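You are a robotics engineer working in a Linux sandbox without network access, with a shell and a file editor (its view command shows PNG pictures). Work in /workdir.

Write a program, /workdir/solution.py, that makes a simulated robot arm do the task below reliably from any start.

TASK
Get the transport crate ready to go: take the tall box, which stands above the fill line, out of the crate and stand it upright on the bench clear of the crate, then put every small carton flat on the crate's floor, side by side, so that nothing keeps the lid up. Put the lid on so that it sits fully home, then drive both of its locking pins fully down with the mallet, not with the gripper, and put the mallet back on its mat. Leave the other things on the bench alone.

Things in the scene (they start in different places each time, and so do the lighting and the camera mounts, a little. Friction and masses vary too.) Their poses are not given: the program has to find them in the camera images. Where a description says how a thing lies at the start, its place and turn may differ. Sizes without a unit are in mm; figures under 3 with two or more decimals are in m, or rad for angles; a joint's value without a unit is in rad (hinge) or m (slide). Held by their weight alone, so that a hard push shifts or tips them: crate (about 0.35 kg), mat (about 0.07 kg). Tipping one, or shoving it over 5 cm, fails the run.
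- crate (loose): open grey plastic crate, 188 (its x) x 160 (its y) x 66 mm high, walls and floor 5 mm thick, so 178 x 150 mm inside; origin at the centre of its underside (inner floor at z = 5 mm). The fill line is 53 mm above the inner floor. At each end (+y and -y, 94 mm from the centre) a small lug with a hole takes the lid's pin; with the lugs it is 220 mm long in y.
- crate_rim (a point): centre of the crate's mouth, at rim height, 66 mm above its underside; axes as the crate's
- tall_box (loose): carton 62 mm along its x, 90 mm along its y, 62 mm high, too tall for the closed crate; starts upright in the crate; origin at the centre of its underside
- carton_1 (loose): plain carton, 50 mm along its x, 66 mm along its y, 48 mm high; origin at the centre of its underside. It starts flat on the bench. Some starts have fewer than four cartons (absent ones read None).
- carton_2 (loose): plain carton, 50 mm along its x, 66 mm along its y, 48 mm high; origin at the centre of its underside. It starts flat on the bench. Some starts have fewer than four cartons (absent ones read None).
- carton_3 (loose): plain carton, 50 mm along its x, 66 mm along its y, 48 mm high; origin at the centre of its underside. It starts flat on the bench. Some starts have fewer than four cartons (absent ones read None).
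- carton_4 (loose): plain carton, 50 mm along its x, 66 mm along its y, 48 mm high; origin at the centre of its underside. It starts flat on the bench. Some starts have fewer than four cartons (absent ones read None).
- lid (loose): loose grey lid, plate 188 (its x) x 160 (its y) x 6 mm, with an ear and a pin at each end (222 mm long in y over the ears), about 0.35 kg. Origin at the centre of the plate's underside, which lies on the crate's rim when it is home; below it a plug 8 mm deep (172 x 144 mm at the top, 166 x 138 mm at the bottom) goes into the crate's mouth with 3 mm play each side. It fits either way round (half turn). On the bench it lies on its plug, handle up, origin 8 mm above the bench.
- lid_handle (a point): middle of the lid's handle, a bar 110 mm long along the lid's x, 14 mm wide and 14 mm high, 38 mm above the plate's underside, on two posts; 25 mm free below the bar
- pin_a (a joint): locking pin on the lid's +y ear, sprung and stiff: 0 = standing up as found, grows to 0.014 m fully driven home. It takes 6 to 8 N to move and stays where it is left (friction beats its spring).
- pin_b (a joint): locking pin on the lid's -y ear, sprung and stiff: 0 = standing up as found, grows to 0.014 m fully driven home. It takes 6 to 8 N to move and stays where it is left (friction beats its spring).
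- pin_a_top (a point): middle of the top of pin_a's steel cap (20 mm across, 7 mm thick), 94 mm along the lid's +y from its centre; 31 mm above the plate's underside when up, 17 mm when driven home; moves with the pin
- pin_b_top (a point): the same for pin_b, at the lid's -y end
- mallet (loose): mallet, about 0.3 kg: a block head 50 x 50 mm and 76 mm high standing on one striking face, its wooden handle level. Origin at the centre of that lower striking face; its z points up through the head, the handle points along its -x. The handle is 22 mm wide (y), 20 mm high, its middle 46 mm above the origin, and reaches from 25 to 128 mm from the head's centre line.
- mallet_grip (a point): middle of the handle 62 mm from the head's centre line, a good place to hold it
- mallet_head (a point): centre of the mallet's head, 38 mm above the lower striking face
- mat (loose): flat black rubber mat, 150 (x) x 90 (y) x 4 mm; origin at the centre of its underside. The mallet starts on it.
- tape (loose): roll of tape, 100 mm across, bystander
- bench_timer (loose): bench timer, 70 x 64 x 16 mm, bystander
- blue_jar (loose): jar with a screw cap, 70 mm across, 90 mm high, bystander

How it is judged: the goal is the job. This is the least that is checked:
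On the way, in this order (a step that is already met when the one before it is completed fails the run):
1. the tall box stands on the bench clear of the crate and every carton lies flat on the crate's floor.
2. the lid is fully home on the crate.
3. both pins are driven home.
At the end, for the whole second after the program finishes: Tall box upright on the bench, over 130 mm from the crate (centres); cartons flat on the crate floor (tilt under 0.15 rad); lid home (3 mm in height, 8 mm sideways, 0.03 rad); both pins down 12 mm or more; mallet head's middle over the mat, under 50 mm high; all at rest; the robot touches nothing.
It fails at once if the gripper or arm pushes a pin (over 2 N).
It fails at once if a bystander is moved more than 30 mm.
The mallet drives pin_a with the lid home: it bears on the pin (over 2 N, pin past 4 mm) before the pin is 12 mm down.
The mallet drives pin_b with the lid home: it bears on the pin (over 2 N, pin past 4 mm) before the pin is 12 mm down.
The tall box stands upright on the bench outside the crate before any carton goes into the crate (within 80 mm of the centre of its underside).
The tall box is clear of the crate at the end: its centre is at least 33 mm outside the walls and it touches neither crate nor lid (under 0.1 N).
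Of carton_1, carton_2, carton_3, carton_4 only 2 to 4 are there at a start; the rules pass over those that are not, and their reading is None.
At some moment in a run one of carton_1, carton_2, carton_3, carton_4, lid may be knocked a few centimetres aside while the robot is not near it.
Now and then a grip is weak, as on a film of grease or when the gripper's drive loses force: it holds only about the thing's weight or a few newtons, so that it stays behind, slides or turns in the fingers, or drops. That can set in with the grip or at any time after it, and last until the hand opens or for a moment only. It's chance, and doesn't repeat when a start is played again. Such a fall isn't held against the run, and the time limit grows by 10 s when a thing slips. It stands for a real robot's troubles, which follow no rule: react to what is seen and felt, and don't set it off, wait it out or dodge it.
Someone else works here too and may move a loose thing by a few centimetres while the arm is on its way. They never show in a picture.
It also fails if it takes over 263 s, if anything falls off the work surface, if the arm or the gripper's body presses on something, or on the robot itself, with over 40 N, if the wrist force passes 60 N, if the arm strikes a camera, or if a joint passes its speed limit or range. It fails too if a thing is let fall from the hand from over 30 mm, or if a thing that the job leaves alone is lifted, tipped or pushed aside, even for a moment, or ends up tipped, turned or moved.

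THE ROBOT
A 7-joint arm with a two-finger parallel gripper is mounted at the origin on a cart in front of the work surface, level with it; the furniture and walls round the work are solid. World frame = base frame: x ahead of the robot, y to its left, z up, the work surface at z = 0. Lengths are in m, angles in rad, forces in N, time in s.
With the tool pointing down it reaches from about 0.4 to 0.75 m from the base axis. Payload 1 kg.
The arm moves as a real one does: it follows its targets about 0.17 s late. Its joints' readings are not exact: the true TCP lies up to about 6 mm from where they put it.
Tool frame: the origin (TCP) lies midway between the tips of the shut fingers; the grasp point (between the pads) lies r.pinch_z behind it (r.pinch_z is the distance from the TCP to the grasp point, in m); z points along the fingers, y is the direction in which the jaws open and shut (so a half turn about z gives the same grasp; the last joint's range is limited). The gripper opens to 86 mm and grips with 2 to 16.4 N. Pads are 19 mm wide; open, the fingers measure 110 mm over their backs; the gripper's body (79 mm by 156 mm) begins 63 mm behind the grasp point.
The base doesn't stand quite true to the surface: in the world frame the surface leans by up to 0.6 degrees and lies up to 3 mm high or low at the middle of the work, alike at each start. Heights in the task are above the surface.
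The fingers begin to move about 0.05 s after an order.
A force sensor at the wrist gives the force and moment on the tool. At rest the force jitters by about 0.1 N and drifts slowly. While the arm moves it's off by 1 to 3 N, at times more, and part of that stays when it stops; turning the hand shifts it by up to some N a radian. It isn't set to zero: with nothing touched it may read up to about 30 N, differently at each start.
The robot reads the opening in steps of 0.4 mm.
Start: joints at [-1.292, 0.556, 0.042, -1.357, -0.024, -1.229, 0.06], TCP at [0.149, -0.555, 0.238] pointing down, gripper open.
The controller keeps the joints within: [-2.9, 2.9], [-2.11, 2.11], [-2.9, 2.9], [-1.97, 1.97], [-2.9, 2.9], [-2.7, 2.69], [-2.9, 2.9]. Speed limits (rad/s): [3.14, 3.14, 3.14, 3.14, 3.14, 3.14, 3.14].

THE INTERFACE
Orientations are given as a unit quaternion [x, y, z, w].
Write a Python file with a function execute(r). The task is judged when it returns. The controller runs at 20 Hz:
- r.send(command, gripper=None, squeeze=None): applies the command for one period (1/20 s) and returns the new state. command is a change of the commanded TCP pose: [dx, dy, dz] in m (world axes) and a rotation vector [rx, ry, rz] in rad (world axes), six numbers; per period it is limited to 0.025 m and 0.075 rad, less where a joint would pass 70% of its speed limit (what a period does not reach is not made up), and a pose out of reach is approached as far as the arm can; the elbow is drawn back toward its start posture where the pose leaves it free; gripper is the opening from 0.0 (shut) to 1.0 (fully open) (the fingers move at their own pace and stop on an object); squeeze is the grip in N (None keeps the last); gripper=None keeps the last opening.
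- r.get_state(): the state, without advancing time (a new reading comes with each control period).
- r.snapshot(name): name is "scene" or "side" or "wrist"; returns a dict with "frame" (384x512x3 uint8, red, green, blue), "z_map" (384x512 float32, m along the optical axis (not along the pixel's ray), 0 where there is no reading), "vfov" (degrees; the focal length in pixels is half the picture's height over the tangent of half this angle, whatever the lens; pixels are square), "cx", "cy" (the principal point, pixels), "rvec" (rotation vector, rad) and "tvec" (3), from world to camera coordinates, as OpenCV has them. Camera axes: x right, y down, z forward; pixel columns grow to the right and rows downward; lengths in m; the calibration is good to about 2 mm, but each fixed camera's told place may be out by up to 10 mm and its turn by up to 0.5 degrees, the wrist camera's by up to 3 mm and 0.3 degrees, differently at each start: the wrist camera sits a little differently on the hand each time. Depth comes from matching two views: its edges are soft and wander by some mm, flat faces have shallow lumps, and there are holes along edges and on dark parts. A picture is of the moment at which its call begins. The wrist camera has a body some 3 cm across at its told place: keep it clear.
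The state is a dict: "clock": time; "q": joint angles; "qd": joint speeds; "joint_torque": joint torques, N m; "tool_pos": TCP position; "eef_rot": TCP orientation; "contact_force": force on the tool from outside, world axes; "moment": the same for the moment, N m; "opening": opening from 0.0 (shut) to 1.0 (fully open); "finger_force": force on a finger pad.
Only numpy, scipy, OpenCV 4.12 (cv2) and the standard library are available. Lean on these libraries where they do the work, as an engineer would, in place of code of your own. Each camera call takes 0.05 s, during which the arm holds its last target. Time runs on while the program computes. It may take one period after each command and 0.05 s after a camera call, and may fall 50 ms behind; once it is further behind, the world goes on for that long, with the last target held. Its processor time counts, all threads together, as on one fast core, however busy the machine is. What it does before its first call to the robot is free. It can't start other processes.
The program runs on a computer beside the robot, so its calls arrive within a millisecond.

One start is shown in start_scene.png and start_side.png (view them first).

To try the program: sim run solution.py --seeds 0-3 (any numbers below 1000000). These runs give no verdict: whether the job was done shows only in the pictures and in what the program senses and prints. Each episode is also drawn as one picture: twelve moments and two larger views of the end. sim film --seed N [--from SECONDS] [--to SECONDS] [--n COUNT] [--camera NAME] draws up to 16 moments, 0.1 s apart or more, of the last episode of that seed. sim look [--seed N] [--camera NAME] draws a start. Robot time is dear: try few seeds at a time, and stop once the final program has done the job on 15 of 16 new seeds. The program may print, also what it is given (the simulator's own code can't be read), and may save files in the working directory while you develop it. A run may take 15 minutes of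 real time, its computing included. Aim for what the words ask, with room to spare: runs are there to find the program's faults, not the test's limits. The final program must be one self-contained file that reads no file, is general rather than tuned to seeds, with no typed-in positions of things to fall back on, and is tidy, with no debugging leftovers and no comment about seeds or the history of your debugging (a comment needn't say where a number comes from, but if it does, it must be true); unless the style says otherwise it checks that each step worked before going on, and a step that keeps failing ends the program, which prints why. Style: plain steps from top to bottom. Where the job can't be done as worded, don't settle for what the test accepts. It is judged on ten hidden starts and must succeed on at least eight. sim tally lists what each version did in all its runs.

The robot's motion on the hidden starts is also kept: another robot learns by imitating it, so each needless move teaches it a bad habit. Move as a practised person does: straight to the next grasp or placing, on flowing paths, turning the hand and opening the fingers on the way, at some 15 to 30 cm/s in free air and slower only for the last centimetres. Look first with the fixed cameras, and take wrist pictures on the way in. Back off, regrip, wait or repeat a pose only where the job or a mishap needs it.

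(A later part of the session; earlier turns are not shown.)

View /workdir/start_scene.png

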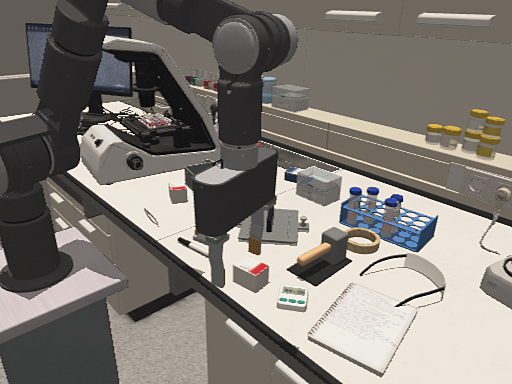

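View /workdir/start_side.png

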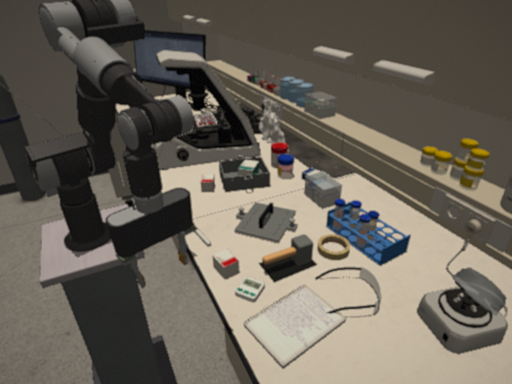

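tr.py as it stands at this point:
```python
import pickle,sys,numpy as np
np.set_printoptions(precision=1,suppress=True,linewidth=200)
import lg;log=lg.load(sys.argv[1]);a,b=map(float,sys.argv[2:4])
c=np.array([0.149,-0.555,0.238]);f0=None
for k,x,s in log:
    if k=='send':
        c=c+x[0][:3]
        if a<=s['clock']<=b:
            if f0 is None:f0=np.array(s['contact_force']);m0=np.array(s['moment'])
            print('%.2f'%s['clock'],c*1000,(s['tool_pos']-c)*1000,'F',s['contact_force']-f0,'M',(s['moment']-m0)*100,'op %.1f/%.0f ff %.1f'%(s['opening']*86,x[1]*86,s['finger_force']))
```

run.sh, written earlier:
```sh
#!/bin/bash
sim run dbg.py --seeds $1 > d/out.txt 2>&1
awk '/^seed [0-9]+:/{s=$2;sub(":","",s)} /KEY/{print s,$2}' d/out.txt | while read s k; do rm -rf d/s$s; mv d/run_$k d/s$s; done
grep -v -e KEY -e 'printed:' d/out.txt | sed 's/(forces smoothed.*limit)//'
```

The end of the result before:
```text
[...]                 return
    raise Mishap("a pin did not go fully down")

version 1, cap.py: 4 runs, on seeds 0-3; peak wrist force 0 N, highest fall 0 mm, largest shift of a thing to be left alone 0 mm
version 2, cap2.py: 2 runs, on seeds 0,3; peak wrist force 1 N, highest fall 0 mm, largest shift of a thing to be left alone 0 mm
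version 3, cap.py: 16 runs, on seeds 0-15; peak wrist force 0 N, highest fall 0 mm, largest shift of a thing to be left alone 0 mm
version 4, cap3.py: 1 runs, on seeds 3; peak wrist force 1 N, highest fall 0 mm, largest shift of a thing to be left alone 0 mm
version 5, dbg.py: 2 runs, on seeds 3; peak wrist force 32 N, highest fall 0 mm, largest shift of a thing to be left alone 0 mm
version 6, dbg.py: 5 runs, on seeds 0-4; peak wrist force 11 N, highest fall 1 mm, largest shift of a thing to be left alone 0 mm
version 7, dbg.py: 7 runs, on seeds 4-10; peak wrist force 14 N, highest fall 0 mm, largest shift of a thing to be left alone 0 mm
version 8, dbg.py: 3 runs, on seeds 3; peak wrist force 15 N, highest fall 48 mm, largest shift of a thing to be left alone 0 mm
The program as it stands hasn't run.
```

```bash
cd /workdir && sed -n 1400,1500p solution.py; cat hooks.py dbg.py
```

```bash
cd /workdir && ./run.sh 8,11,12
```

```text


def return_mallet(scene):
    """Lay the mallet along its mat, the head well inside the edges."""
    arm, goal, found = scene.arm, None, False

    def aim():
        nonlocal goal, found
        level_load(arm, 0.15)
        found |= find_mat(scene)
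        poses = arm.poses_over(scene.mat, yaw_options(scene.mat, scene.mat[2]), 0.03)
        goal = best_hand_pose(scene, poses, MAT_TOP + arm.hang(), goal,
                              load_over=footprint(scene.mat, patch(0.16, 0.1)))
        return goal, goal[2] + 0.02

    goal, entry = fly(scene, aim)
    if not found:
        raise Mishap("the mat cannot be made out")
    set_down(scene, goal, entry)
    look_around(scene)


def pins_seen_up(scene):
    return [end for end in (1, -1) if PIN_DOWN + 0.005 < scene.bench.height_of(
        np.r_[pin_place(scene, end), 0.0], patch(0.008, 0.008, CELL))]


def drive_pins(scene):
    if scene.arm.load:
        return_mallet(scene)
    if not scene.lid.update(scene.bench):
        find_lid_on_crate(scene)
    if not scene.mallet.update(scene.bench) and scene.mallet.stands_on(MAT_TOP):
        scene.guess_mallet()
    pick(scene, scene.mallet)
    scene.pins_up.sort(key=lambda end: -np.linalg.norm(pin_place(scene, end) - scene.mat[:2]))
    while scene.pins_up:
        drive_pin(scene, scene.pins_up[0])
        scene.pins_up.pop(0)


def find_lid_on_crate(scene):
    """Find a lid that has been knocked out of its seat, and put it on again."""
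    around = footprint(scene.crate.pose, circle(0.18))
    scene.lifted, scene.without_lifted = scene.lid, np.where(around, 0, scene.bench.height)
    look_around(scene)
    persist(scene, put_lid_on)


def put_mallet_back(scene):
    for _ in range(TRIES):
        if not scene.arm.load:
            scene.mallet.update(scene.bench)
            head = to_local(scene.mat, scene.mallet.pose)
            if scene.mallet.stands_on(MAT_TOP) and (np.abs(head) < [0.06, 0.03]).all():
                return
            pick(scene, scene.mallet)
        return_mallet(scene)
    raise GiveUp("the mallet does not stay on its mat")


def lock_lid(scene):
    for _ in range(TRIES):
        persist(scene, drive_pins)
        persist(scene, put_mallet_back)
        scene.pins_up = pins_seen_up(scene) if scene.lid.update(scene.bench) else [1, -1]
        if not scene.pins_up:
            return
    raise GiveUp("the pins do not stay down")


def persist(scene, step):
    """Do a step; after a mishap get clear, look again and retry."""
    for attempt in range(TRIES):
        try:
            if attempt:
                scene.arm.halt()
                if scene.arm.load:
                    scene.arm.rise(0.02)
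                else:
                    look_around(scene)
            return step(scene)
        except Mishap as mishap:
            print(f"{scene.arm.state['clock']:.1f} s: {mishap}")
    raise GiveUp(f"{step.__name__.replace('_', ' ')} failed {TRIES} times")


def execute(r):
    scene = Scene(r)
    try:
        persist(scene, take_out_tall_box)
        pack_cartons(scene)
        persist(scene, put_lid_on)
        lock_lid(scene)
        print("Done: tall box out, cartons in, lid home, pins driven, mallet on its mat.")
    except GiveUp as reason:
        print(f"Stopped: {reason}.")
import numpy as np
def install(sol,pr):
    r4=lambda a:np.round(np.asarray(a,float),4).tolist()
    def wrapf(obj,name,after):
        f=getattr(obj,name)
        def g(*a,**k):
            o=f(*a,**k);after(o,*a,**k);return o
        g.__name__=name;setattr(obj,name,g)
    wrapf(sol.Sighting,'fit',lambda o,s,g:pr('  fit',s.thing.name,r4(o[0]),'base %.4f seen %.2f agr %.2f'%(s.base,o[1],o[2]),r4(s.slope) if s.leans() else ''))
    def meas(o,l,p):
        if o is None:pr('MEASURE none');return
        big=abs(o.turn-l.turn)>(0.1 if l.thing.name=='mallet' else 0.03) or np.abs(o.shift-l.shift).max()>0.0035
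        pr('SLID' if big else '  meas',l.thing.name,'turn %.3f'%o.turn,r4(o.shift),r4(o.shift-l.shift))
    wrapf(sol.Load,'measured',meas)
    wrapf(sol,'finger_plan',lambda o,b,s:pr('  fingers',r4(o)))
    wrapf(sol,'free_slot',lambda o,s:pr('  slot',None if o is None else r4(o)))
    wrapf(sol,'free_spot',lambda o,s,l:pr('  spot',r4(o)))
    wrapf(sol,'find_mat',lambda o,s:pr('  mat',o,r4(s.mat)))
    wrapf(sol,'loose_cartons',lambda o,s:pr('  loose',r4(o)))
    def bhp(o,s,poses,h,last,*a,**k):
        pr('  pose',r4(o),'room %.3f'%sol.room(o[None],h,sol.BODY,s.bench.obstacles())[0] if ROOM else '')
    wrapf(sol,'best_hand_pose',bhp)
    def ff(o,s,l):pr('FALLEN',o,[(x.thing.name,x.thing.top,r4(x.pose),round(float(x.base),4),r4(x.slope),x.right_way_up) for x in (s.tall_box,s.carton,s.lid,s.mallet) if x and x.agreement==0.7])
    wrapf(sol,'find_fallen',ff)
    wrapf(sol,'plan_arc',lambda o,s,g,r:pr('  arc top %.3f'%o[:,2].max()))
    wrapf(sol,'way_out',lambda o,b,s:pr('WAYOUT',r4(o)) if o.any() else None)
    wrapf(sol,'set_down',lambda o,s,g,e:pr('  setdown' if o else 'SETDOWN',o,r4(s.arm.state['tool_pos']-g[:3])))
    wrapf(sol.Arm,'move_fingers',lambda o,a,op:pr('  gap %.4f ff %.1f'%(a.gap(),a.state['finger_force']),r4(a.state['tool_pos']-a.pose[:3])))
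    TR=[];wrapf(sol,'pin_travel',lambda o,s,e:TR.append(o))
    wrapf(sol,'pins_seen_up',lambda o,s:pr('caps',[round(float(s.bench.height_of(np.r_[sol.pin_place(s,e),0],sol.patch(.008,.008,.002))),4) for e in(1,-1)]))
    def dp(o,s,e):
        a=s.arm;pr('pin',e,'travel %.4f'%TR[-1],'turn %.3f'%a.load.turn,r4(a.pose))
    wrapf(sol,'drive_pin',dp)
ROOM=False
import sys,pickle,time,traceback,types,os,json
import numpy as np
sys.path.insert(0,'/workdir')
def load(n):
    m=types.ModuleType(n);sys.modules[n]=m;exec(compile(open('/workdir/%s.py'%n).read(),n+'.py','exec'),m.__dict__);return m
sol=load('solution');hooks=load('hooks')
FAULT=json.load(open('/workdir/fault.json')) if os.path.exists('/workdir/fault.json') else None
SC=[];i0=sol.Scene.__init__
def ini(s,r):SC.append(s);i0(s,r)
sol.Scene.__init__=ini
class Proxy:
    def __init__(s,r):s.r=r;s.log=[];s.pinch_z=r.pinch_z;s.t=0;s.n={};s.closed=False;s.t0=0
    def get_state(s):
        a=s.r.get_state();s.log.append(('get',None,a));return a
    def send(s,*a):
        a=list(a);a0=list(a);L=SC[0].arm.load;c=L is not None
        if c and not s.closed:s.name=L.thing.name;s.n[s.name]=s.n.get(s.name,0)+1;s.t0=s.t
        s.closed=c
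        for name,n,t0,t1,op,sq in FAULT or []:
            if c and s.name==name and s.n[name]==n and t0<=s.t-s.t0<t1:a[1]=op;a[2]=sq
        b=s.r.send(*a);s.t=b['clock'];s.log.append(('send',a0,b));return b
    def snapshot(s,n):
        a=s.r.snapshot(n);s.log.append(('snap',n,a));return a
def execute(r):
    p=Proxy(r);out=[]
    def pr(*a):
        out.append('%.2f '%p.t+' '.join(map(str,a)))
        if not str(a[0]).startswith('  '):print(out[-1])
    sol.print=pr;hooks.install(sol,pr)
    try: sol.execute(p)
    except Exception as e: print(traceback.format_exc())
    finally:
        key='%d'%(time.time()*1000);os.mkdir('/workdir/d/run_'+key)
        for i in range(0,len(p.log),100):pickle.dump(p.log[i:i+100],open('/workdir/d/run_%s/%05d.pkl'%(key,i),'wb'))
        open('/workdir/d/run_%s/log.txt'%key,'w').write('\n'.join(out)+'\n');print('KEY',key)
```

```text
seed 8: ran (59.23 s, 0.07 s of it while the program computed)
  peaks : {'wrist_N': 12.16, 'joint_speed': 0.38}; upsets: ['carton_1 was moved 16 mm at 9.7 s', 'carton_4 knocked at 15.1 s']
    49.95 pin 1 travel 0.0149 turn 0.051 [0.5537, 0.2316, 0.1146, 0.8267]
    52.60 pin -1 travel 0.0151 turn 0.078 [0.5797, 0.0439, 0.1124, 0.8267]
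    57.80 caps [0.0832, 0.0832]
    57.80 Done: tall box out, cartons in, lid home, pins driven, mallet on its mat.
seed 11: ran (44.49 s, 0.14 s of it while the program computed)
  peaks : {'wrist_N': 11.83, 'joint_speed': 0.29}; upsets: ['lid knocked at 28.2 s']
    5.95 SLID tall box turn 0.006 [0.0, 0.0, -0.0376] [0.0, 0.0, -0.0043]
    35.52 pin 1 travel 0.0151 turn 0.060 [0.5983, 0.2193, 0.113, 0.7152]
    38.12 pin -1 travel 0.0153 turn 0.092 [0.5552, 0.0351, 0.1104, 0.7152]
    43.07 caps [0.0833, 0.0834]
    43.07 Done: tall box out, cartons in, lid home, pins driven, mallet on its mat.
seed 12: ran (49.77 s, 0.17 s of it while the program computed)
  peaks : {'wrist_N': 14.82, 'joint_speed': 0.4}; upsets: ['carton_3 knocked at 20.7 s']
    26.80 SLID carton turn -0.178 [0.0, 0.0, -0.017] [0.0, 0.0, 0.0014]
    26.80 26.8 s: the carton came down on something
    42.10 pin 1 travel 0.0143 turn 0.023 [0.5834, -0.1036, 0.1134, 0.0272]
    44.65 pin -1 travel 0.0145 turn 0.046 [0.551, -0.2889, 0.112, 0.0272]
    48.25 caps [0.0832, 0.0837]
    48.25 Done: tall box out, cartons in, lid home, pins driven, mallet on its mat.
seed 8 drawn, picture: /workdir/pics/film_43_8.png
seed 11 drawn, picture: /workdir/pics/film_43_11.png
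seed 12 drawn, picture: /workdir/pics/film_43_12.png
3 run
```

```bash
cd /workdir && awk '$1>22 && $1<31' d/s12/log.txt; python3 tr.py 12 24.5 29.5
```

View /workdir/pics/film_43_12.png

```text
22.45   fit carton [0.4108, 0.166, -0.7604] base 0.0000 seen 1.00 agr 0.97 
22.45   fingers [0.074, 0.0, 0.012]
22.45   pose [0.4108, 0.166, 0.0205, 2.3812] 
23.50   gap 0.0502 ff 16.4 [-0.0, -0.0003, 0.0011]
23.80   meas carton turn -0.001 [0.0, 0.0, -0.0183] [0.0, 0.0, -0.0003]
23.80   slot [0.038, 0.038]
23.80   fit crate [0.5995, -0.1956, -0.1682] base 0.0000 seen 0.99 agr 0.94 
23.80   slot [0.038, 0.038]
23.80   pose [0.6433, -0.1645, 0.0251, 1.4026] 
23.80   arc top 0.128
24.65   meas carton turn 0.000 [0.0, 0.0, -0.0184] [0.0, 0.0, -0.0]
24.65   fit crate [0.5995, -0.1956, -0.1683] base 0.0000 seen 0.99 agr 0.94 
24.65   slot [0.038, 0.038]
24.65   pose [0.6433, -0.1645, 0.0251, 1.4025] 
25.30   meas carton turn 0.000 [0.0, 0.0, -0.0184] [0.0, 0.0, -0.0]
25.30   fit crate [0.5993, -0.1956, -0.1684] base 0.0000 seen 0.98 agr 0.94 
25.30   slot [0.038, 0.038]
25.30   pose [0.6431, -0.1645, 0.0248, 1.4024] 
25.65   meas carton turn 0.001 [0.0, 0.0, -0.0184] [0.0, 0.0, 0.0]
25.65   fit crate [0.5993, -0.1955, -0.168] base 0.0000 seen 0.98 agr 0.94 
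25.65   slot [0.038, 0.038]
25.65   pose [0.6431, -0.1644, 0.0245, 1.4028] 
26.15   meas carton turn -0.002 [0.0, 0.0, -0.0184] [0.0, 0.0, -0.0]
26.15   fit crate [0.5993, -0.1954, -0.1684] base 0.0000 seen 0.99 agr 0.95 
26.15   slot [0.038, 0.038]
26.15   pose [0.6431, -0.1643, 0.0241, 1.4024] 
26.80 SLID carton turn -0.178 [0.0, 0.0, -0.017] [0.0, 0.0, 0.0014]
26.80 26.8 s: the carton came down on something
27.30   slot [0.038, 0.038]
27.30   fit crate [0.5993, -0.1954, -0.1688] base 0.0000 seen 0.99 agr 0.94 
27.30   slot [0.038, 0.038]
27.30   pose [0.6431, -0.1644, 0.0226, 1.402] 
27.30   arc top 0.104
27.55   meas carton turn -0.192 [0.0, 0.0, -0.0169] [0.0, 0.0, 0.0001]
27.55   fit crate [0.5994, -0.1955, -0.1694] base 0.0000 seen 0.99 agr 0.94 
27.55   slot [0.038, 0.038]
27.55   pose [0.6433, -0.1642, 0.023, 1.4014] 
29.00   gap 0.0635 ff 0.0 [-0.0002, -0.001, 0.0008]
29.00   meas carton turn -0.177 [0.0, 0.0, -0.0166] [0.0, 0.0, 0.0003]
29.00   setdown True [-0.0002, -0.001, -0.0002]
29.00   loose []
29.00   fit lid [0.5884, 0.1481, 1.0566] base 0.0000 seen 0.99 agr 0.95 
29.00   fit lid [0.5884, 0.1481, 1.0563] base 0.0000 seen 0.99 agr 0.95 
29.00   fingers [0.038, 0.0, 0.012]
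29.00   pose [0.5884, 0.1481, 0.0269, 1.0563] 
29.00   arc top 0.104
30.00   fit lid [0.5884, 0.1482, 1.0563] base 0.0000 seen 0.99 agr 0.95 
30.00   fingers [0.038, 0.0, 0.012]
30.00   pose [0.5884, 0.1482, 0.0272, 1.0563] 
30.60   fit lid [0.5884, 0.148, 1.0513] base 0.0000 seen 0.99 agr 0.95 
30.60   fingers [0.038, 0.0, 0.012]
30.60   pose [0.5884, 0.148, 0.028, 1.0513] 
24.50 [452.  107.5 127.8] [-20.1  27.4  -8.4] F [0. 0. 0.] M [0. 0. 0.] op 50.2/0 ff 16.4
24.55 [459.2  97.1 128.1] [-21.8  30.4  -5.6] F [-1.   0.7  0.1] M [-0.2 -4.4 -1.5] op 50.2/0 ff 16.4
24.60 [466.5  86.8 128.1] [-22.8  31.9  -2.2] F [-1.2 -1.6  0.6] M [-0.1 -3.6 -1.3] op 50.2/0 ff 16.4
24.65 [473.6  76.7 128.1] [-22.6  32.7   1.5] F [-0.1 -1.1  2.1] M [-3.6 -3.  -2.6] op 50.2/0 ff 16.4
24.75 [480.7  66.6 128.1] [-16.1  23.7   3.3] F [ 0.3 -0.7  1.1] M [-14.  -14.9  -7. ] op 50.2/0 ff 16.4
24.80 [487.8  56.6 128.1] [-19.5  26.4   3.5] F [-1.9 -0.5  0.3] M [-9.4 -1.5 -5.3] op 50.2/0 ff 16.4
24.85 [494.7  46.6 128.1] [-21.4  30.4   3.6] F [-2.5  1.3 -0.2] M [ 1.5 -1.  -6.6] op 50.2/0 ff 16.4
24.90 [501.7  36.7 128.1] [-21.9  32.5   3.7] F [-1.   1.5 -0.7] M [ 1.8 -6.1 -7.4] op 50.2/0 ff 16.4
24.95 [508.6  26.9 128.1] [-22.3  32.7   3.8] F [-0.5  0.4 -1.2] M [-7.  -4.8 -8.6] op 50.2/0 ff 16.4
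25.00 [515.5  17.1 128.1] [-22.6  32.5   3.9] F [-0.3 -0.4 -0.9] M [-7.8 -4.1 -8.8] op 50.2/0 ff 16.4
25.05 [522.4   7.3 128.1] [-22.7  32.8   3.8] F [-1.2 -1.  -0.6] M [-6.8 -6.8 -9.5] op 50.2/0 ff 16.4
25.10 [529.3  -2.5 128.1] [-22.8  33.1   3.7] F [-2.2 -1.1  0.7] M [ -6.6  -5.3 -11.1] op 50.2/0 ff 16.4
25.15 [536.2 -12.3 128.1] [-22.7  33.3   3.7] F [-0.1 -0.3 -0.5] M [ -7.4  -6.  -11.5] op 50.2/0 ff 16.4
25.20 [543.1 -22.2 128.1] [-22.8  33.3   3.7] F [ 0.3  0.2 -1.3] M [ -7.6  -7.6 -11.3] op 50.2/0 ff 16.4
25.25 [550.  -32.  128.1] [-22.8  33.3   3.6] F [-0.8  0.1 -0.6] M [ -8.2  -6.1 -13. ] op 50.2/0 ff 16.4
25.30 [557.  -41.9 128.1] [-22.9  33.5   3.6] F [ 0.1 -1.6  0.5] M [ -8.8  -7.6 -13.7] op 50.2/0 ff 16.4
25.40 [564.  -51.8 128.1] [-16.5  24.    3.2] F [ 1.3 -1.9 -0.3] M [-17.6 -17.3 -13.9] op 50.2/0 ff 16.4
25.45 [571.  -61.8 128.1] [-19.8  26.6   3.2] F [-1.6 -2.7  0.1] M [-14.5   0.6 -13.9] op 50.2/0 ff 16.4
25.50 [578.1 -71.8 128. ] [-21.6  30.7   3.4] F [-2.4 -0.7  0.7] M [ -5.9  -1.6 -15.2] op 50.2/0 ff 16.4
25.55 [585.2 -82.  128. ] [-22.   33.    3.5] F [-0.6  0.4  1.5] M [ -3.5  -7.6 -14.5] op 50.2/0 ff 16.4
25.60 [592.4 -92.2 127.9] [-23.   32.9   3.8] F [ 0.2 -0.7  0.8] M [ -9.9  -6.8 -15.6] op 50.2/0 ff 16.4
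25.65 [ 599.6 -102.6  127.8] [-23.7  32.    4.1] F [-0.4  0.1  0.8] M [-13.4  -5.9 -15.3] op 50.2/0 ff 16.4
25.75 [ 606.9 -113.   127.5] [-18.1  21.6   4.1] F [ 0.4 -2.4 -1.4] M [-22.3 -17.6 -15.1] op 50.2/0 ff 16.4
25.80 [ 614.4 -123.6  126.7] [-21.8  25.1   4.7] F [-1.6 -1.2  0.3] M [-17.4   2.9 -15.5] op 50.2/0 ff 16.4
25.85 [ 621.6 -133.8  125.4] [-23.1  29.4   5.9] F [-2.  -0.2  0.6] M [ -9.8  -1.3 -15.2] op 50.2/0 ff 16.4
25.90 [ 627.8 -142.7  123.5] [-21.9  31.    7.4] F [-1.2  0.5 -0.7] M [ -6.2  -8.6 -14.5] op 50.2/0 ff 16.4
25.95 [ 633.1 -150.2  121.1] [-20.5  29.    8.9] F [-0.5  0.1 -0.1] M [-10.9  -6.7 -15.4] op 50.2/0 ff 16.4
26.00 [ 637.3 -156.2  118.2] [-18.7  24.5  10.4] F [ 0.2 -1.5 -0.8] M [-18.1  -7.6 -15.5] op 50.2/0 ff 16.4
26.05 [ 640.3 -160.4  114.8] [-16.3  19.3  11.7] F [-0.9 -0.8 -0.4] M [-20.   -8.3 -14.1] op 50.2/0 ff 16.4
26.10 [ 642.1 -163.   111. ] [-13.3  14.3  13. ] F [ 0.9 -1.6 -1. ] M [-19.7  -7.6 -13.5] op 50.2/0 ff 16.4
26.15 [ 642.9 -164.2  106.7] [-10.2   9.8  14.2] F [ 1.  -1.8  0.7] M [-17.9  -5.9 -13.9] op 50.2/0 ff 16.4
26.25 [ 643.1 -164.3  101.2] [-5.3  3.  12.5] F [-0.4 -1.1  0.6] M [-17.9  -8.4 -12.4] op 50.2/0 ff 16.4
26.30 [ 643.1 -164.3   95.7] [-4.5  1.8 14.5] F [-0.2 -0.8  0.3] M [-17.9  -5.6 -13.3] op 50.2/0 ff 16.4
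26.35 [ 643.1 -164.3   90.2] [-3.3  1.5 16.5] F [-1.7 -0.7  0.3] M [-15.1  -3.6 -12.8] op 50.2/0 ff 16.4
26.40 [ 643.1 -164.3   84.7] [-1.4  1.4 17.8] F [-1.5 -0.6 -0.6] M [-14.5  -6.2 -12.2] op 50.2/0 ff 16.4
26.45 [ 643.1 -164.3   79.2] [ 0.5  1.2 18.9] F [-0.8 -0.4 -0.6] M [-13.1  -3.2 -12.6] op 50.2/0 ff 16.4
26.50 [ 643.1 -164.3   73.7] [ 2.4  0.6 20. ] F [ 0.  -1.1  0.3] M [-14.2 -12.2 -13.2] op 50.2/0 ff 16.4
26.55 [ 643.1 -164.3   68.2] [ 2.5  0.1 20.2] F [-0.2 -1.5  0.3] M [-15.1  -7.2 -13. ] op 50.2/0 ff 16.4
26.60 [ 643.1 -164.3   62.7] [ 1.8 -0.1 19.6] F [-0.3 -1.1  0.7] M [-13.7  -3.5 -13.1] op 50.2/0 ff 16.4
26.65 [ 643.1 -164.3   57.2] [ 1.1 -0.1 18.7] F [-0.4 -1.2  0.7] M [-14.2  -4.1 -12.9] op 50.2/0 ff 16.4
26.70 [ 643.1 -164.3   51.7] [ 1.5  0.4 19. ] F [-0.3  2.1  9. ] M [ 19.4   8.  -21.6] op 50.2/0 ff 16.4
26.75 [ 643.1 -164.3   66.7] [2.9 1.4 1.4] F [-0.5  2.3  9.2] M [ 31.2  19.8 -21. ] op 50.2/0 ff 16.4
26.80 [ 643.1 -164.3   70.7] [ 2.8  3.2 -5.8] F [0.7 2.2 6.9] M [ 30.1   6.8 -20.4] op 50.2/0 ff 16.4
26.90 [ 643.1 -164.3   64.9] [ 2.4  2.2 -0.5] F [ 0.5 -0.4  2.5] M [  0.8 -13.9 -13.9] op 50.2/0 ff 16.4
26.95 [ 643.1 -164.3   66.6] [ 1.8  0.6 -2.6] F [1.1 0.7 4.4] M [  9.7 -21.6 -14.9] op 50.2/0 ff 16.4
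27.00 [ 643.1 -164.3   70.1] [ 1.3 -0.2 -6.1] F [1.2 0.  3.2] M [ -3.  -25.1 -13.3] op 50.2/0 ff 16.4
27.05 [ 643.1 -164.3   75.4] [  0.5  -0.3 -11.2] F [ 1.7 -0.6  1.7] M [-13.3 -27.  -12.2] op 50.2/0 ff 16.4
27.10 [ 643.1 -164.3   80.3] [ -2.1  -0.1 -15.4] F [-0.4 -0.1 -1.1] M [-14.4  -2.4 -13.6] op 50.2/0 ff 16.4
27.15 [ 643.1 -164.3   82.7] [ -3.7  -0.5 -15.3] F [-1.  -0.9 -0.8] M [-14.8   2.9 -14.1] op 50.2/0 ff 16.4
27.20 [ 643.1 -164.3   83.8] [ -2.9  -1.4 -11.8] F [-0.9 -1.3  0.1] M [-18.1 -10.5 -12.7] op 50.2/0 ff 16.4
27.25 [ 643.1 -164.3   84.5] [-2.7 -1.6 -7.9] F [-0.6 -1.4 -0. ] M [-16.   -5.7 -11.3] op 50.2/0 ff 16.4
27.30 [ 643.1 -164.3   84.9] [-2.7 -1.2 -5.4] F [-0.3 -1.5  0.4] M [-15.1  -6.6 -12.3] op 50.2/0 ff 16.4
27.35 [ 643.1 -164.3   86.6] [-2.7 -0.6 -5.6] F [-0.1 -0.9 -0.6] M [-18.5  -5.3 -12.7] op 50.2/0 ff 16.4
27.40 [ 643.1 -164.3   90.1] [-2.7  1.4 -8.1] F [-0.  -0.6 -0.5] M [-11.5  -4.2 -13. ] op 50.2/0 ff 16.4
27.45 [ 643.1 -164.3   95.4] [ -2.4   2.8 -12. ] F [-0.7 -0.5 -0.5] M [-12.8  -5.7 -11.8] op 50.2/0 ff 16.4
27.50 [ 643.1 -164.3  102.3] [ -2.    3.3 -16.4] F [-0.3  0.7 -0.8] M [ -9.2  -8.2 -13.2] op 50.2/0 ff 16.4
27.55 [ 643.1 -164.3  102.3] [ -2.4   1.3 -12.5] F [-0.6 -0.9 -0.8] M [-18.4  -4.6 -12.7] op 50.2/0 ff 16.4
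27.65 [ 643.2 -164.3  100.6] [-2.2 -4.6 -2.4] F [-1.  -1.8 -0.3] M [-30.1  -5.9 -11.8] op 50.2/0 ff 16.4
27.70 [ 643.3 -164.2   97.1] [-2.5 -5.7  2.9] F [-1.6 -1.3  0.2] M [-29.7  -0.1 -11.2] op 50.2/0 ff 16.4
27.75 [ 643.3 -164.2   91.8] [-2.2 -5.1  8.1] F [-0.9 -1.1  0.4] M [-25.6  -3.9 -10.9] op 50.2/0 ff 16.4
27.80 [ 643.3 -164.2   86.3] [-2.  -4.4 12.2] F [-1.1 -1.1 -0.3] M [-28.6  -4.5 -12. ] op 50.2/0 ff 16.4
27.85 [ 643.3 -164.2   80.8] [-1.6 -3.8 17.3] F [-1.8 -0.6 -0.4] M [-25.5   8.9 -10.8] op 50.2/0 ff 16.4
27.90 [ 643.3 -164.2   75.3] [ 2.  -3.9 22.3] F [-1.5 -2.1  1.2] M [-27.1  -4.1 -11.6] op 50.2/0 ff 16.4
27.95 [ 643.3 -164.2   69.8] [ 4.4 -3.2 24.5] F [-0.2 -1.8  1.6] M [-27.6 -14.  -14.2] op 50.2/0 ff 16.4
28.00 [ 643.3 -164.2   64.3] [ 3.2 -1.6 23.3] F [-0.9 -1.1  0.7] M [-25.   -0.4 -12.4] op 50.2/0 ff 16.4
28.05 [ 643.3 -164.2   58.8] [ 1.8 -0.3 21. ] F [-1.2 -1.1 -0.8] M [-24.8   0.7 -10.2] op 50.2/0 ff 16.4
28.10 [ 643.3 -164.2   53.3] [ 0.9  0.5 19.4] F [-1.1 -0.7 -0.3] M [-26.8   0.2 -11. ] op 50.2/0 ff 16.4
28.15 [ 643.3 -164.2   47.8] [ 0.8  0.8 18.9] F [-0.2 -0.4 -0.4] M [-22.3  -2.3 -12.4] op 50.2/0 ff 16.4
28.20 [ 643.3 -164.2   42.3] [ 1.1  1.  18.8] F [-0.2 -0.8 -0.3] M [-25.3  -3.4 -11.6] op 50.2/0 ff 16.4
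28.25 [ 643.3 -164.2   36.9] [ 0.9  1.  18.5] F [-0.4 -1.1  0.5] M [-21.3  -3.9 -12.2] op 50.2/0 ff 16.4
28.30 [ 643.3 -164.2   32.4] [ 0.8  1.  17.2] F [-0.  -1.   0.7] M [-18.   -4.5 -11.6] op 50.2/0 ff 16.4
28.35 [ 643.3 -164.2   30.2] [ 0.6  0.9 13.9] F [-0.3 -1.1  0.7] M [-18.2  -5.7 -10.9] op 50.2/0 ff 16.4
28.40 [ 643.3 -164.2   28.7] [ 0.2  0.8 10.3] F [ 0.4 -0.4  0.1] M [-18.6  -5.2 -12.6] op 50.2/0 ff 16.4
28.45 [ 643.3 -164.2   27.2] [-0.3  0.7  7.7] F [-0.3 -0.5  0.6] M [-18.2  -4.7 -12.3] op 50.2/0 ff 16.4
28.50 [ 643.3 -164.2   25.7] [-0.4  0.4  6.4] F [-0.6 -0.6 -0.1] M [-19.5  -2.2 -12.4] op 50.2/0 ff 16.4
28.55 [ 643.3 -164.2   24.2] [-0.2 -0.   6. ] F [-0.8 -1.   0.5] M [-20.4  -3.3 -13.4] op 50.2/0 ff 16.4
28.60 [ 643.3 -164.2   23.1] [ 0.1 -0.3  5.5] F [ 0.2 -0.4  0.1] M [-19.5  -2.4 -12.6] op 50.2/0 ff 16.4
28.65 [ 643.3 -164.2   22.4] [ 0.2 -0.4  4.7] F [-0.2 -0.3  0.2] M [-19.6  -2.6 -13. ] op 50.2/0 ff 16.4
28.70 [ 643.3 -164.2   22. ] [ 0.1 -0.3  3.6] F [-0.4 -0.3 -0.1] M [-18.7  -3.7 -12.3] op 50.2/0 ff 16.4
28.75 [ 643.3 -164.2   22. ] [ 0.  -0.3  2.5] F [-0.2 -0.5  0.2] M [-19.5  -4.6 -11.6] op 50.2/0 ff 16.4
28.80 [ 643.3 -164.2   22. ] [-0.1 -0.3  1.7] F [-0.3 -0.9  1.9] M [-18.4  -7.7 -13. ] op 50.2/64 ff 16.4
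28.85 [ 643.3 -164.2   22. ] [ 0.  -0.8  1.5] F [-0.5 -1.   1.1] M [-25.4  -1.8 -10.9] op 54.1/64 ff 0.0
28.90 [ 643.3 -164.2   22. ] [ 0.  -1.2  1.4] F [-0.5 -0.9  1.1] M [-25.6  -2.8 -12. ] op 60.3/64 ff 0.0
28.95 [ 643.3 -164.2   22. ] [-0.  -1.3  1.1] F [-0.5 -1.   0.7] M [-25.3  -1.  -11.1] op 62.8/64 ff 0.0
29.00 [ 643.3 -164.2   22. ] [-0.2 -1.   0.8] F [-0.5 -1.   0.9] M [-25.8  -0.4 -11.4] op 63.5/64 ff 0.0
29.10 [ 643.3 -164.2   23.8] [-0.2 -0.5 -1.3] F [-0.4 -0.8  0.8] M [-25.9  -1.5 -11.8] op 64.2/64 ff 0.0
29.15 [ 643.3 -164.2   27.3] [-0.3 -0.4 -4.9] F [-0.5 -0.9  0.9] M [-24.5  -1.2 -11. ] op 64.2/64 ff 0.0
29.20 [ 643.3 -164.2   32.5] [ -0.2  -0.5 -10.2] F [-0.4 -1.2  0.8] M [-25.9  -1.6 -11. ] op 64.2/64 ff 0.0
29.25 [ 643.3 -164.2   39.5] [ -0.8  -0.3 -17.1] F [ 0.2 -0.9  0.4] M [-27.8  -5.3 -12. ] op 64.2/64 ff 0.0
29.30 [ 643.3 -164.2   48.3] [ -3.    0.6 -24.6] F [ 0.  -0.8 -0.4] M [-27.9   0.5  -9.9] op 64.2/64 ff 0.0
29.35 [ 643.3 -164.2   58.8] [ -4.    1.  -30.6] F [-0.3 -0.5 -0.3] M [-26.2  -1.4 -10.3] op 64.2/64 ff 0.0
29.40 [ 643.3 -164.2   68.5] [ -4.1   1.  -32.6] F [-0.5 -1.5  0.9] M [-27.4  -5.9 -10.9] op 64.2/64 ff 0.0
29.45 [ 643.3 -164.2   76.4] [ -4.3   1.  -31.2] F [-2.2 -1.6  0.5] M [-26.3  -1.3  -9.8] op 64.2/64 ff 0.0
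29.50 [ 643.2 -163.7   82.5] [ -2.7   0.1 -27.1] F [-1.3 -1.2  1.1] M [-25.5  -3.8  -9.4] op 64.2/64 ff 0.0
```

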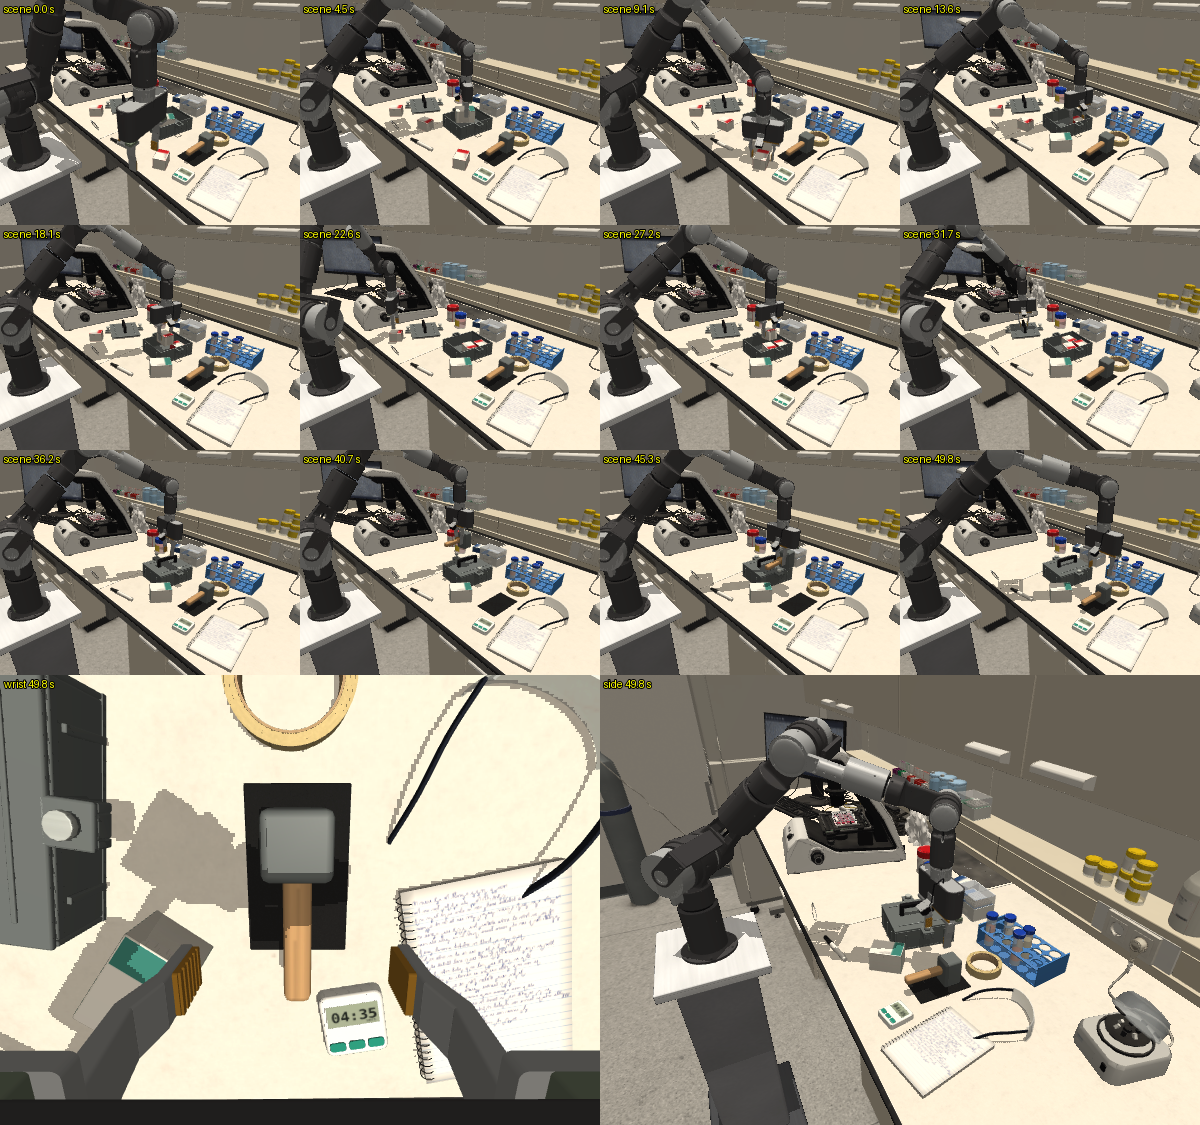

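```bash
cd /workdir && grep -E "slot|setdown|pose" d/s12/log.txt | awk '$1>9 && $1<24'; cat sh.py; python3 sh.py 12 20.5 27
```

View /workdir/a.png

```text
9.80   slot [0.038, -0.036]
9.80   slot [0.038, -0.036]
9.80   pose [0.6315, -0.2385, 0.0229, 1.4051] 
10.70   slot [0.038, -0.036]
10.70   pose [0.6315, -0.2385, 0.0228, 1.4057] 
11.30   slot [0.038, -0.036]
11.30   pose [0.6312, -0.2381, 0.023, 1.4044] 
11.75   slot [0.038, -0.036]
11.75   pose [0.6309, -0.2375, 0.0229, 1.4015] 
13.20   setdown True [-0.002, 0.0004, -0.0016]
13.20   slot [-0.038, -0.036]
13.20   pose [0.4432, -0.0658, 0.0182, 1.7598] 
14.20   pose [0.4433, -0.0656, 0.0184, 1.7683] 
14.60   pose [0.4409, -0.0637, 0.0188, 1.7864] 
15.05   pose [0.4408, -0.0637, 0.0192, 1.7904] 
16.40   slot [-0.038, -0.036]
16.40   slot [-0.038, -0.036]
16.40   pose [0.556, -0.2246, 0.0245, 1.4054] 
17.30   slot [-0.038, -0.036]
17.30   pose [0.5561, -0.2248, 0.0244, 1.4063] 
17.85   slot [-0.038, -0.036]
17.85   pose [0.5561, -0.225, 0.024, 1.4047] 
19.25   setdown True [0.0002, -0.0006, -0.0001]
19.25   slot [0.038, 0.038]
19.25   pose [0.4041, 0.1836, 0.0186, 1.4047] 
20.25   pose [0.4041, 0.1836, 0.0188, 1.4047] 
20.90   pose [0.4041, 0.1836, 0.0199, 1.4047] 
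21.30   pose [0.4119, 0.1654, 0.0203, 2.3638] 
21.90   pose [0.4106, 0.1662, 0.0204, 2.3699] 
22.45   pose [0.4108, 0.166, 0.0205, 2.3812] 
23.80   slot [0.038, 0.038]
23.80   slot [0.038, 0.038]
23.80   pose [0.6433, -0.1645, 0.0251, 1.4026] 
import pickle,sys,numpy as np,cv2
from v import cloud
import lg;log=lg.load(sys.argv[1]);a,b=map(float,sys.argv[2:4]);t=0;ims=[]
for k,x,s in log:
    if k!='snap':t=s['clock']
    elif a<=t<=b and x=='wrist':
        P,m=cloud(s)
        h=cv2.applyColorMap(np.clip((P[...,2]+0.01)/0.13*255,0,255).astype(np.uint8),cv2.COLORMAP_TURBO);h[~m]=0
        im=np.hstack([cv2.convertScaleAbs(s['frame'][...,::-1],alpha=1.3),h]).copy();cv2.putText(im,'%.2f'%t,(5,20),0,0.6,(0,0,255),2);ims.append(im)
ims=ims[::int(sys.argv[4]) if len(sys.argv)>4 else 1][:8]
if len(ims)%2:ims.append(ims[0]*0)
cv2.imwrite('a.png',np.vstack([np.hstack(ims[i:i+2]) for i in range(0,len(ims),2)]))
```

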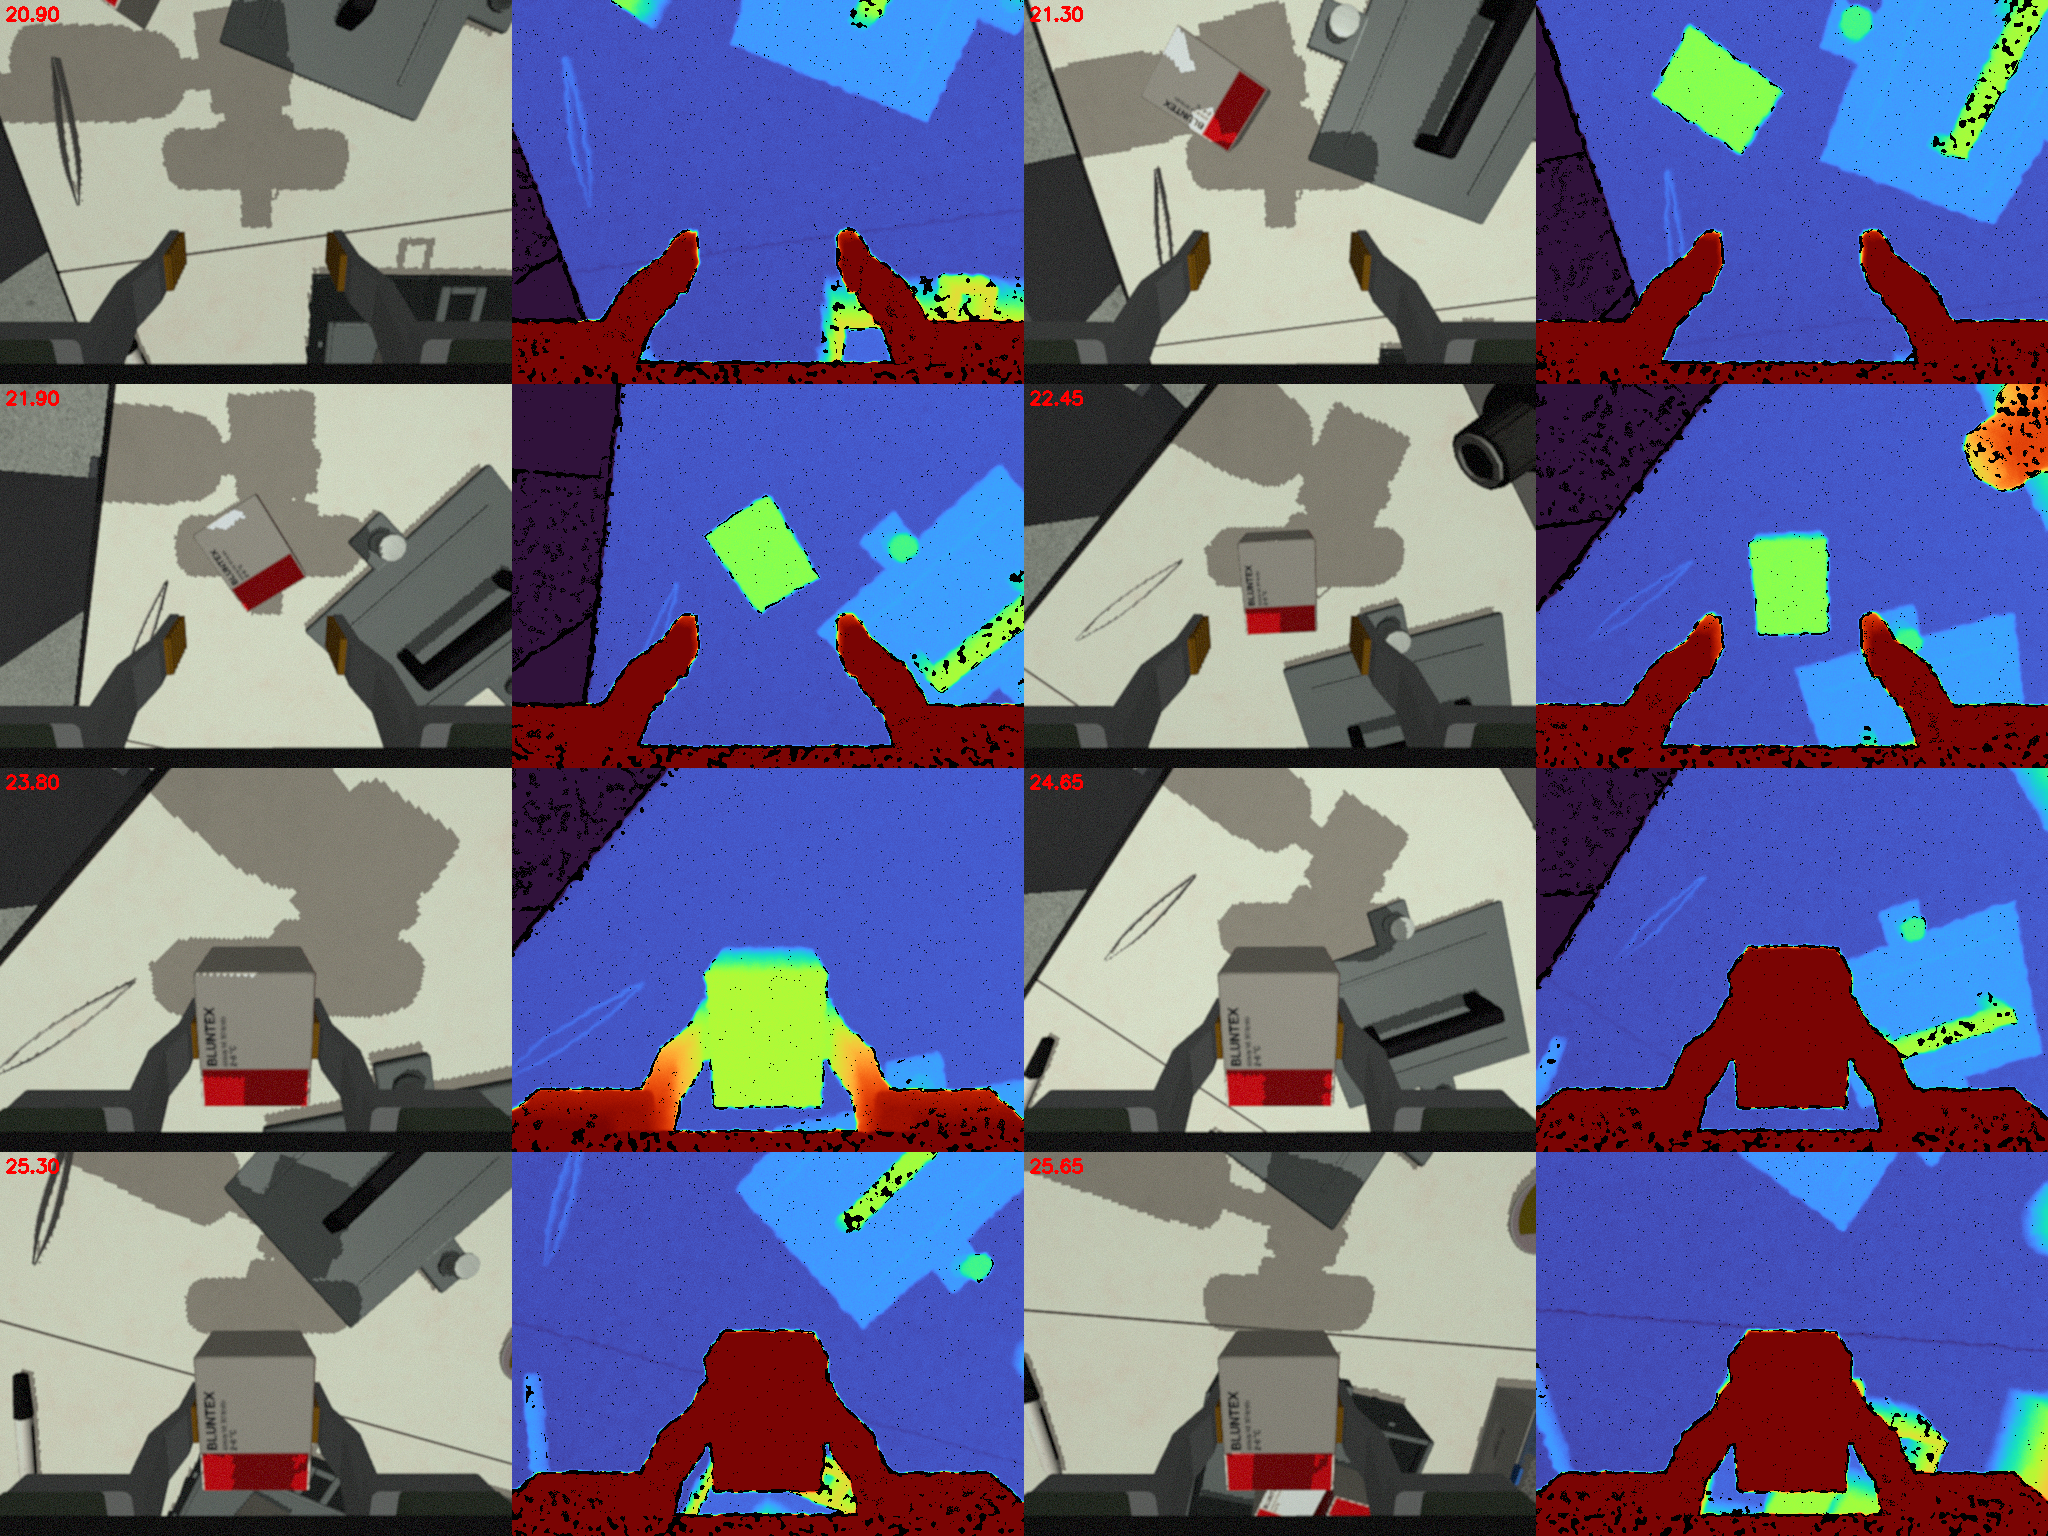

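```bash
cd /workdir && python3 sh.py 12 26 31
```

View /workdir/a.png

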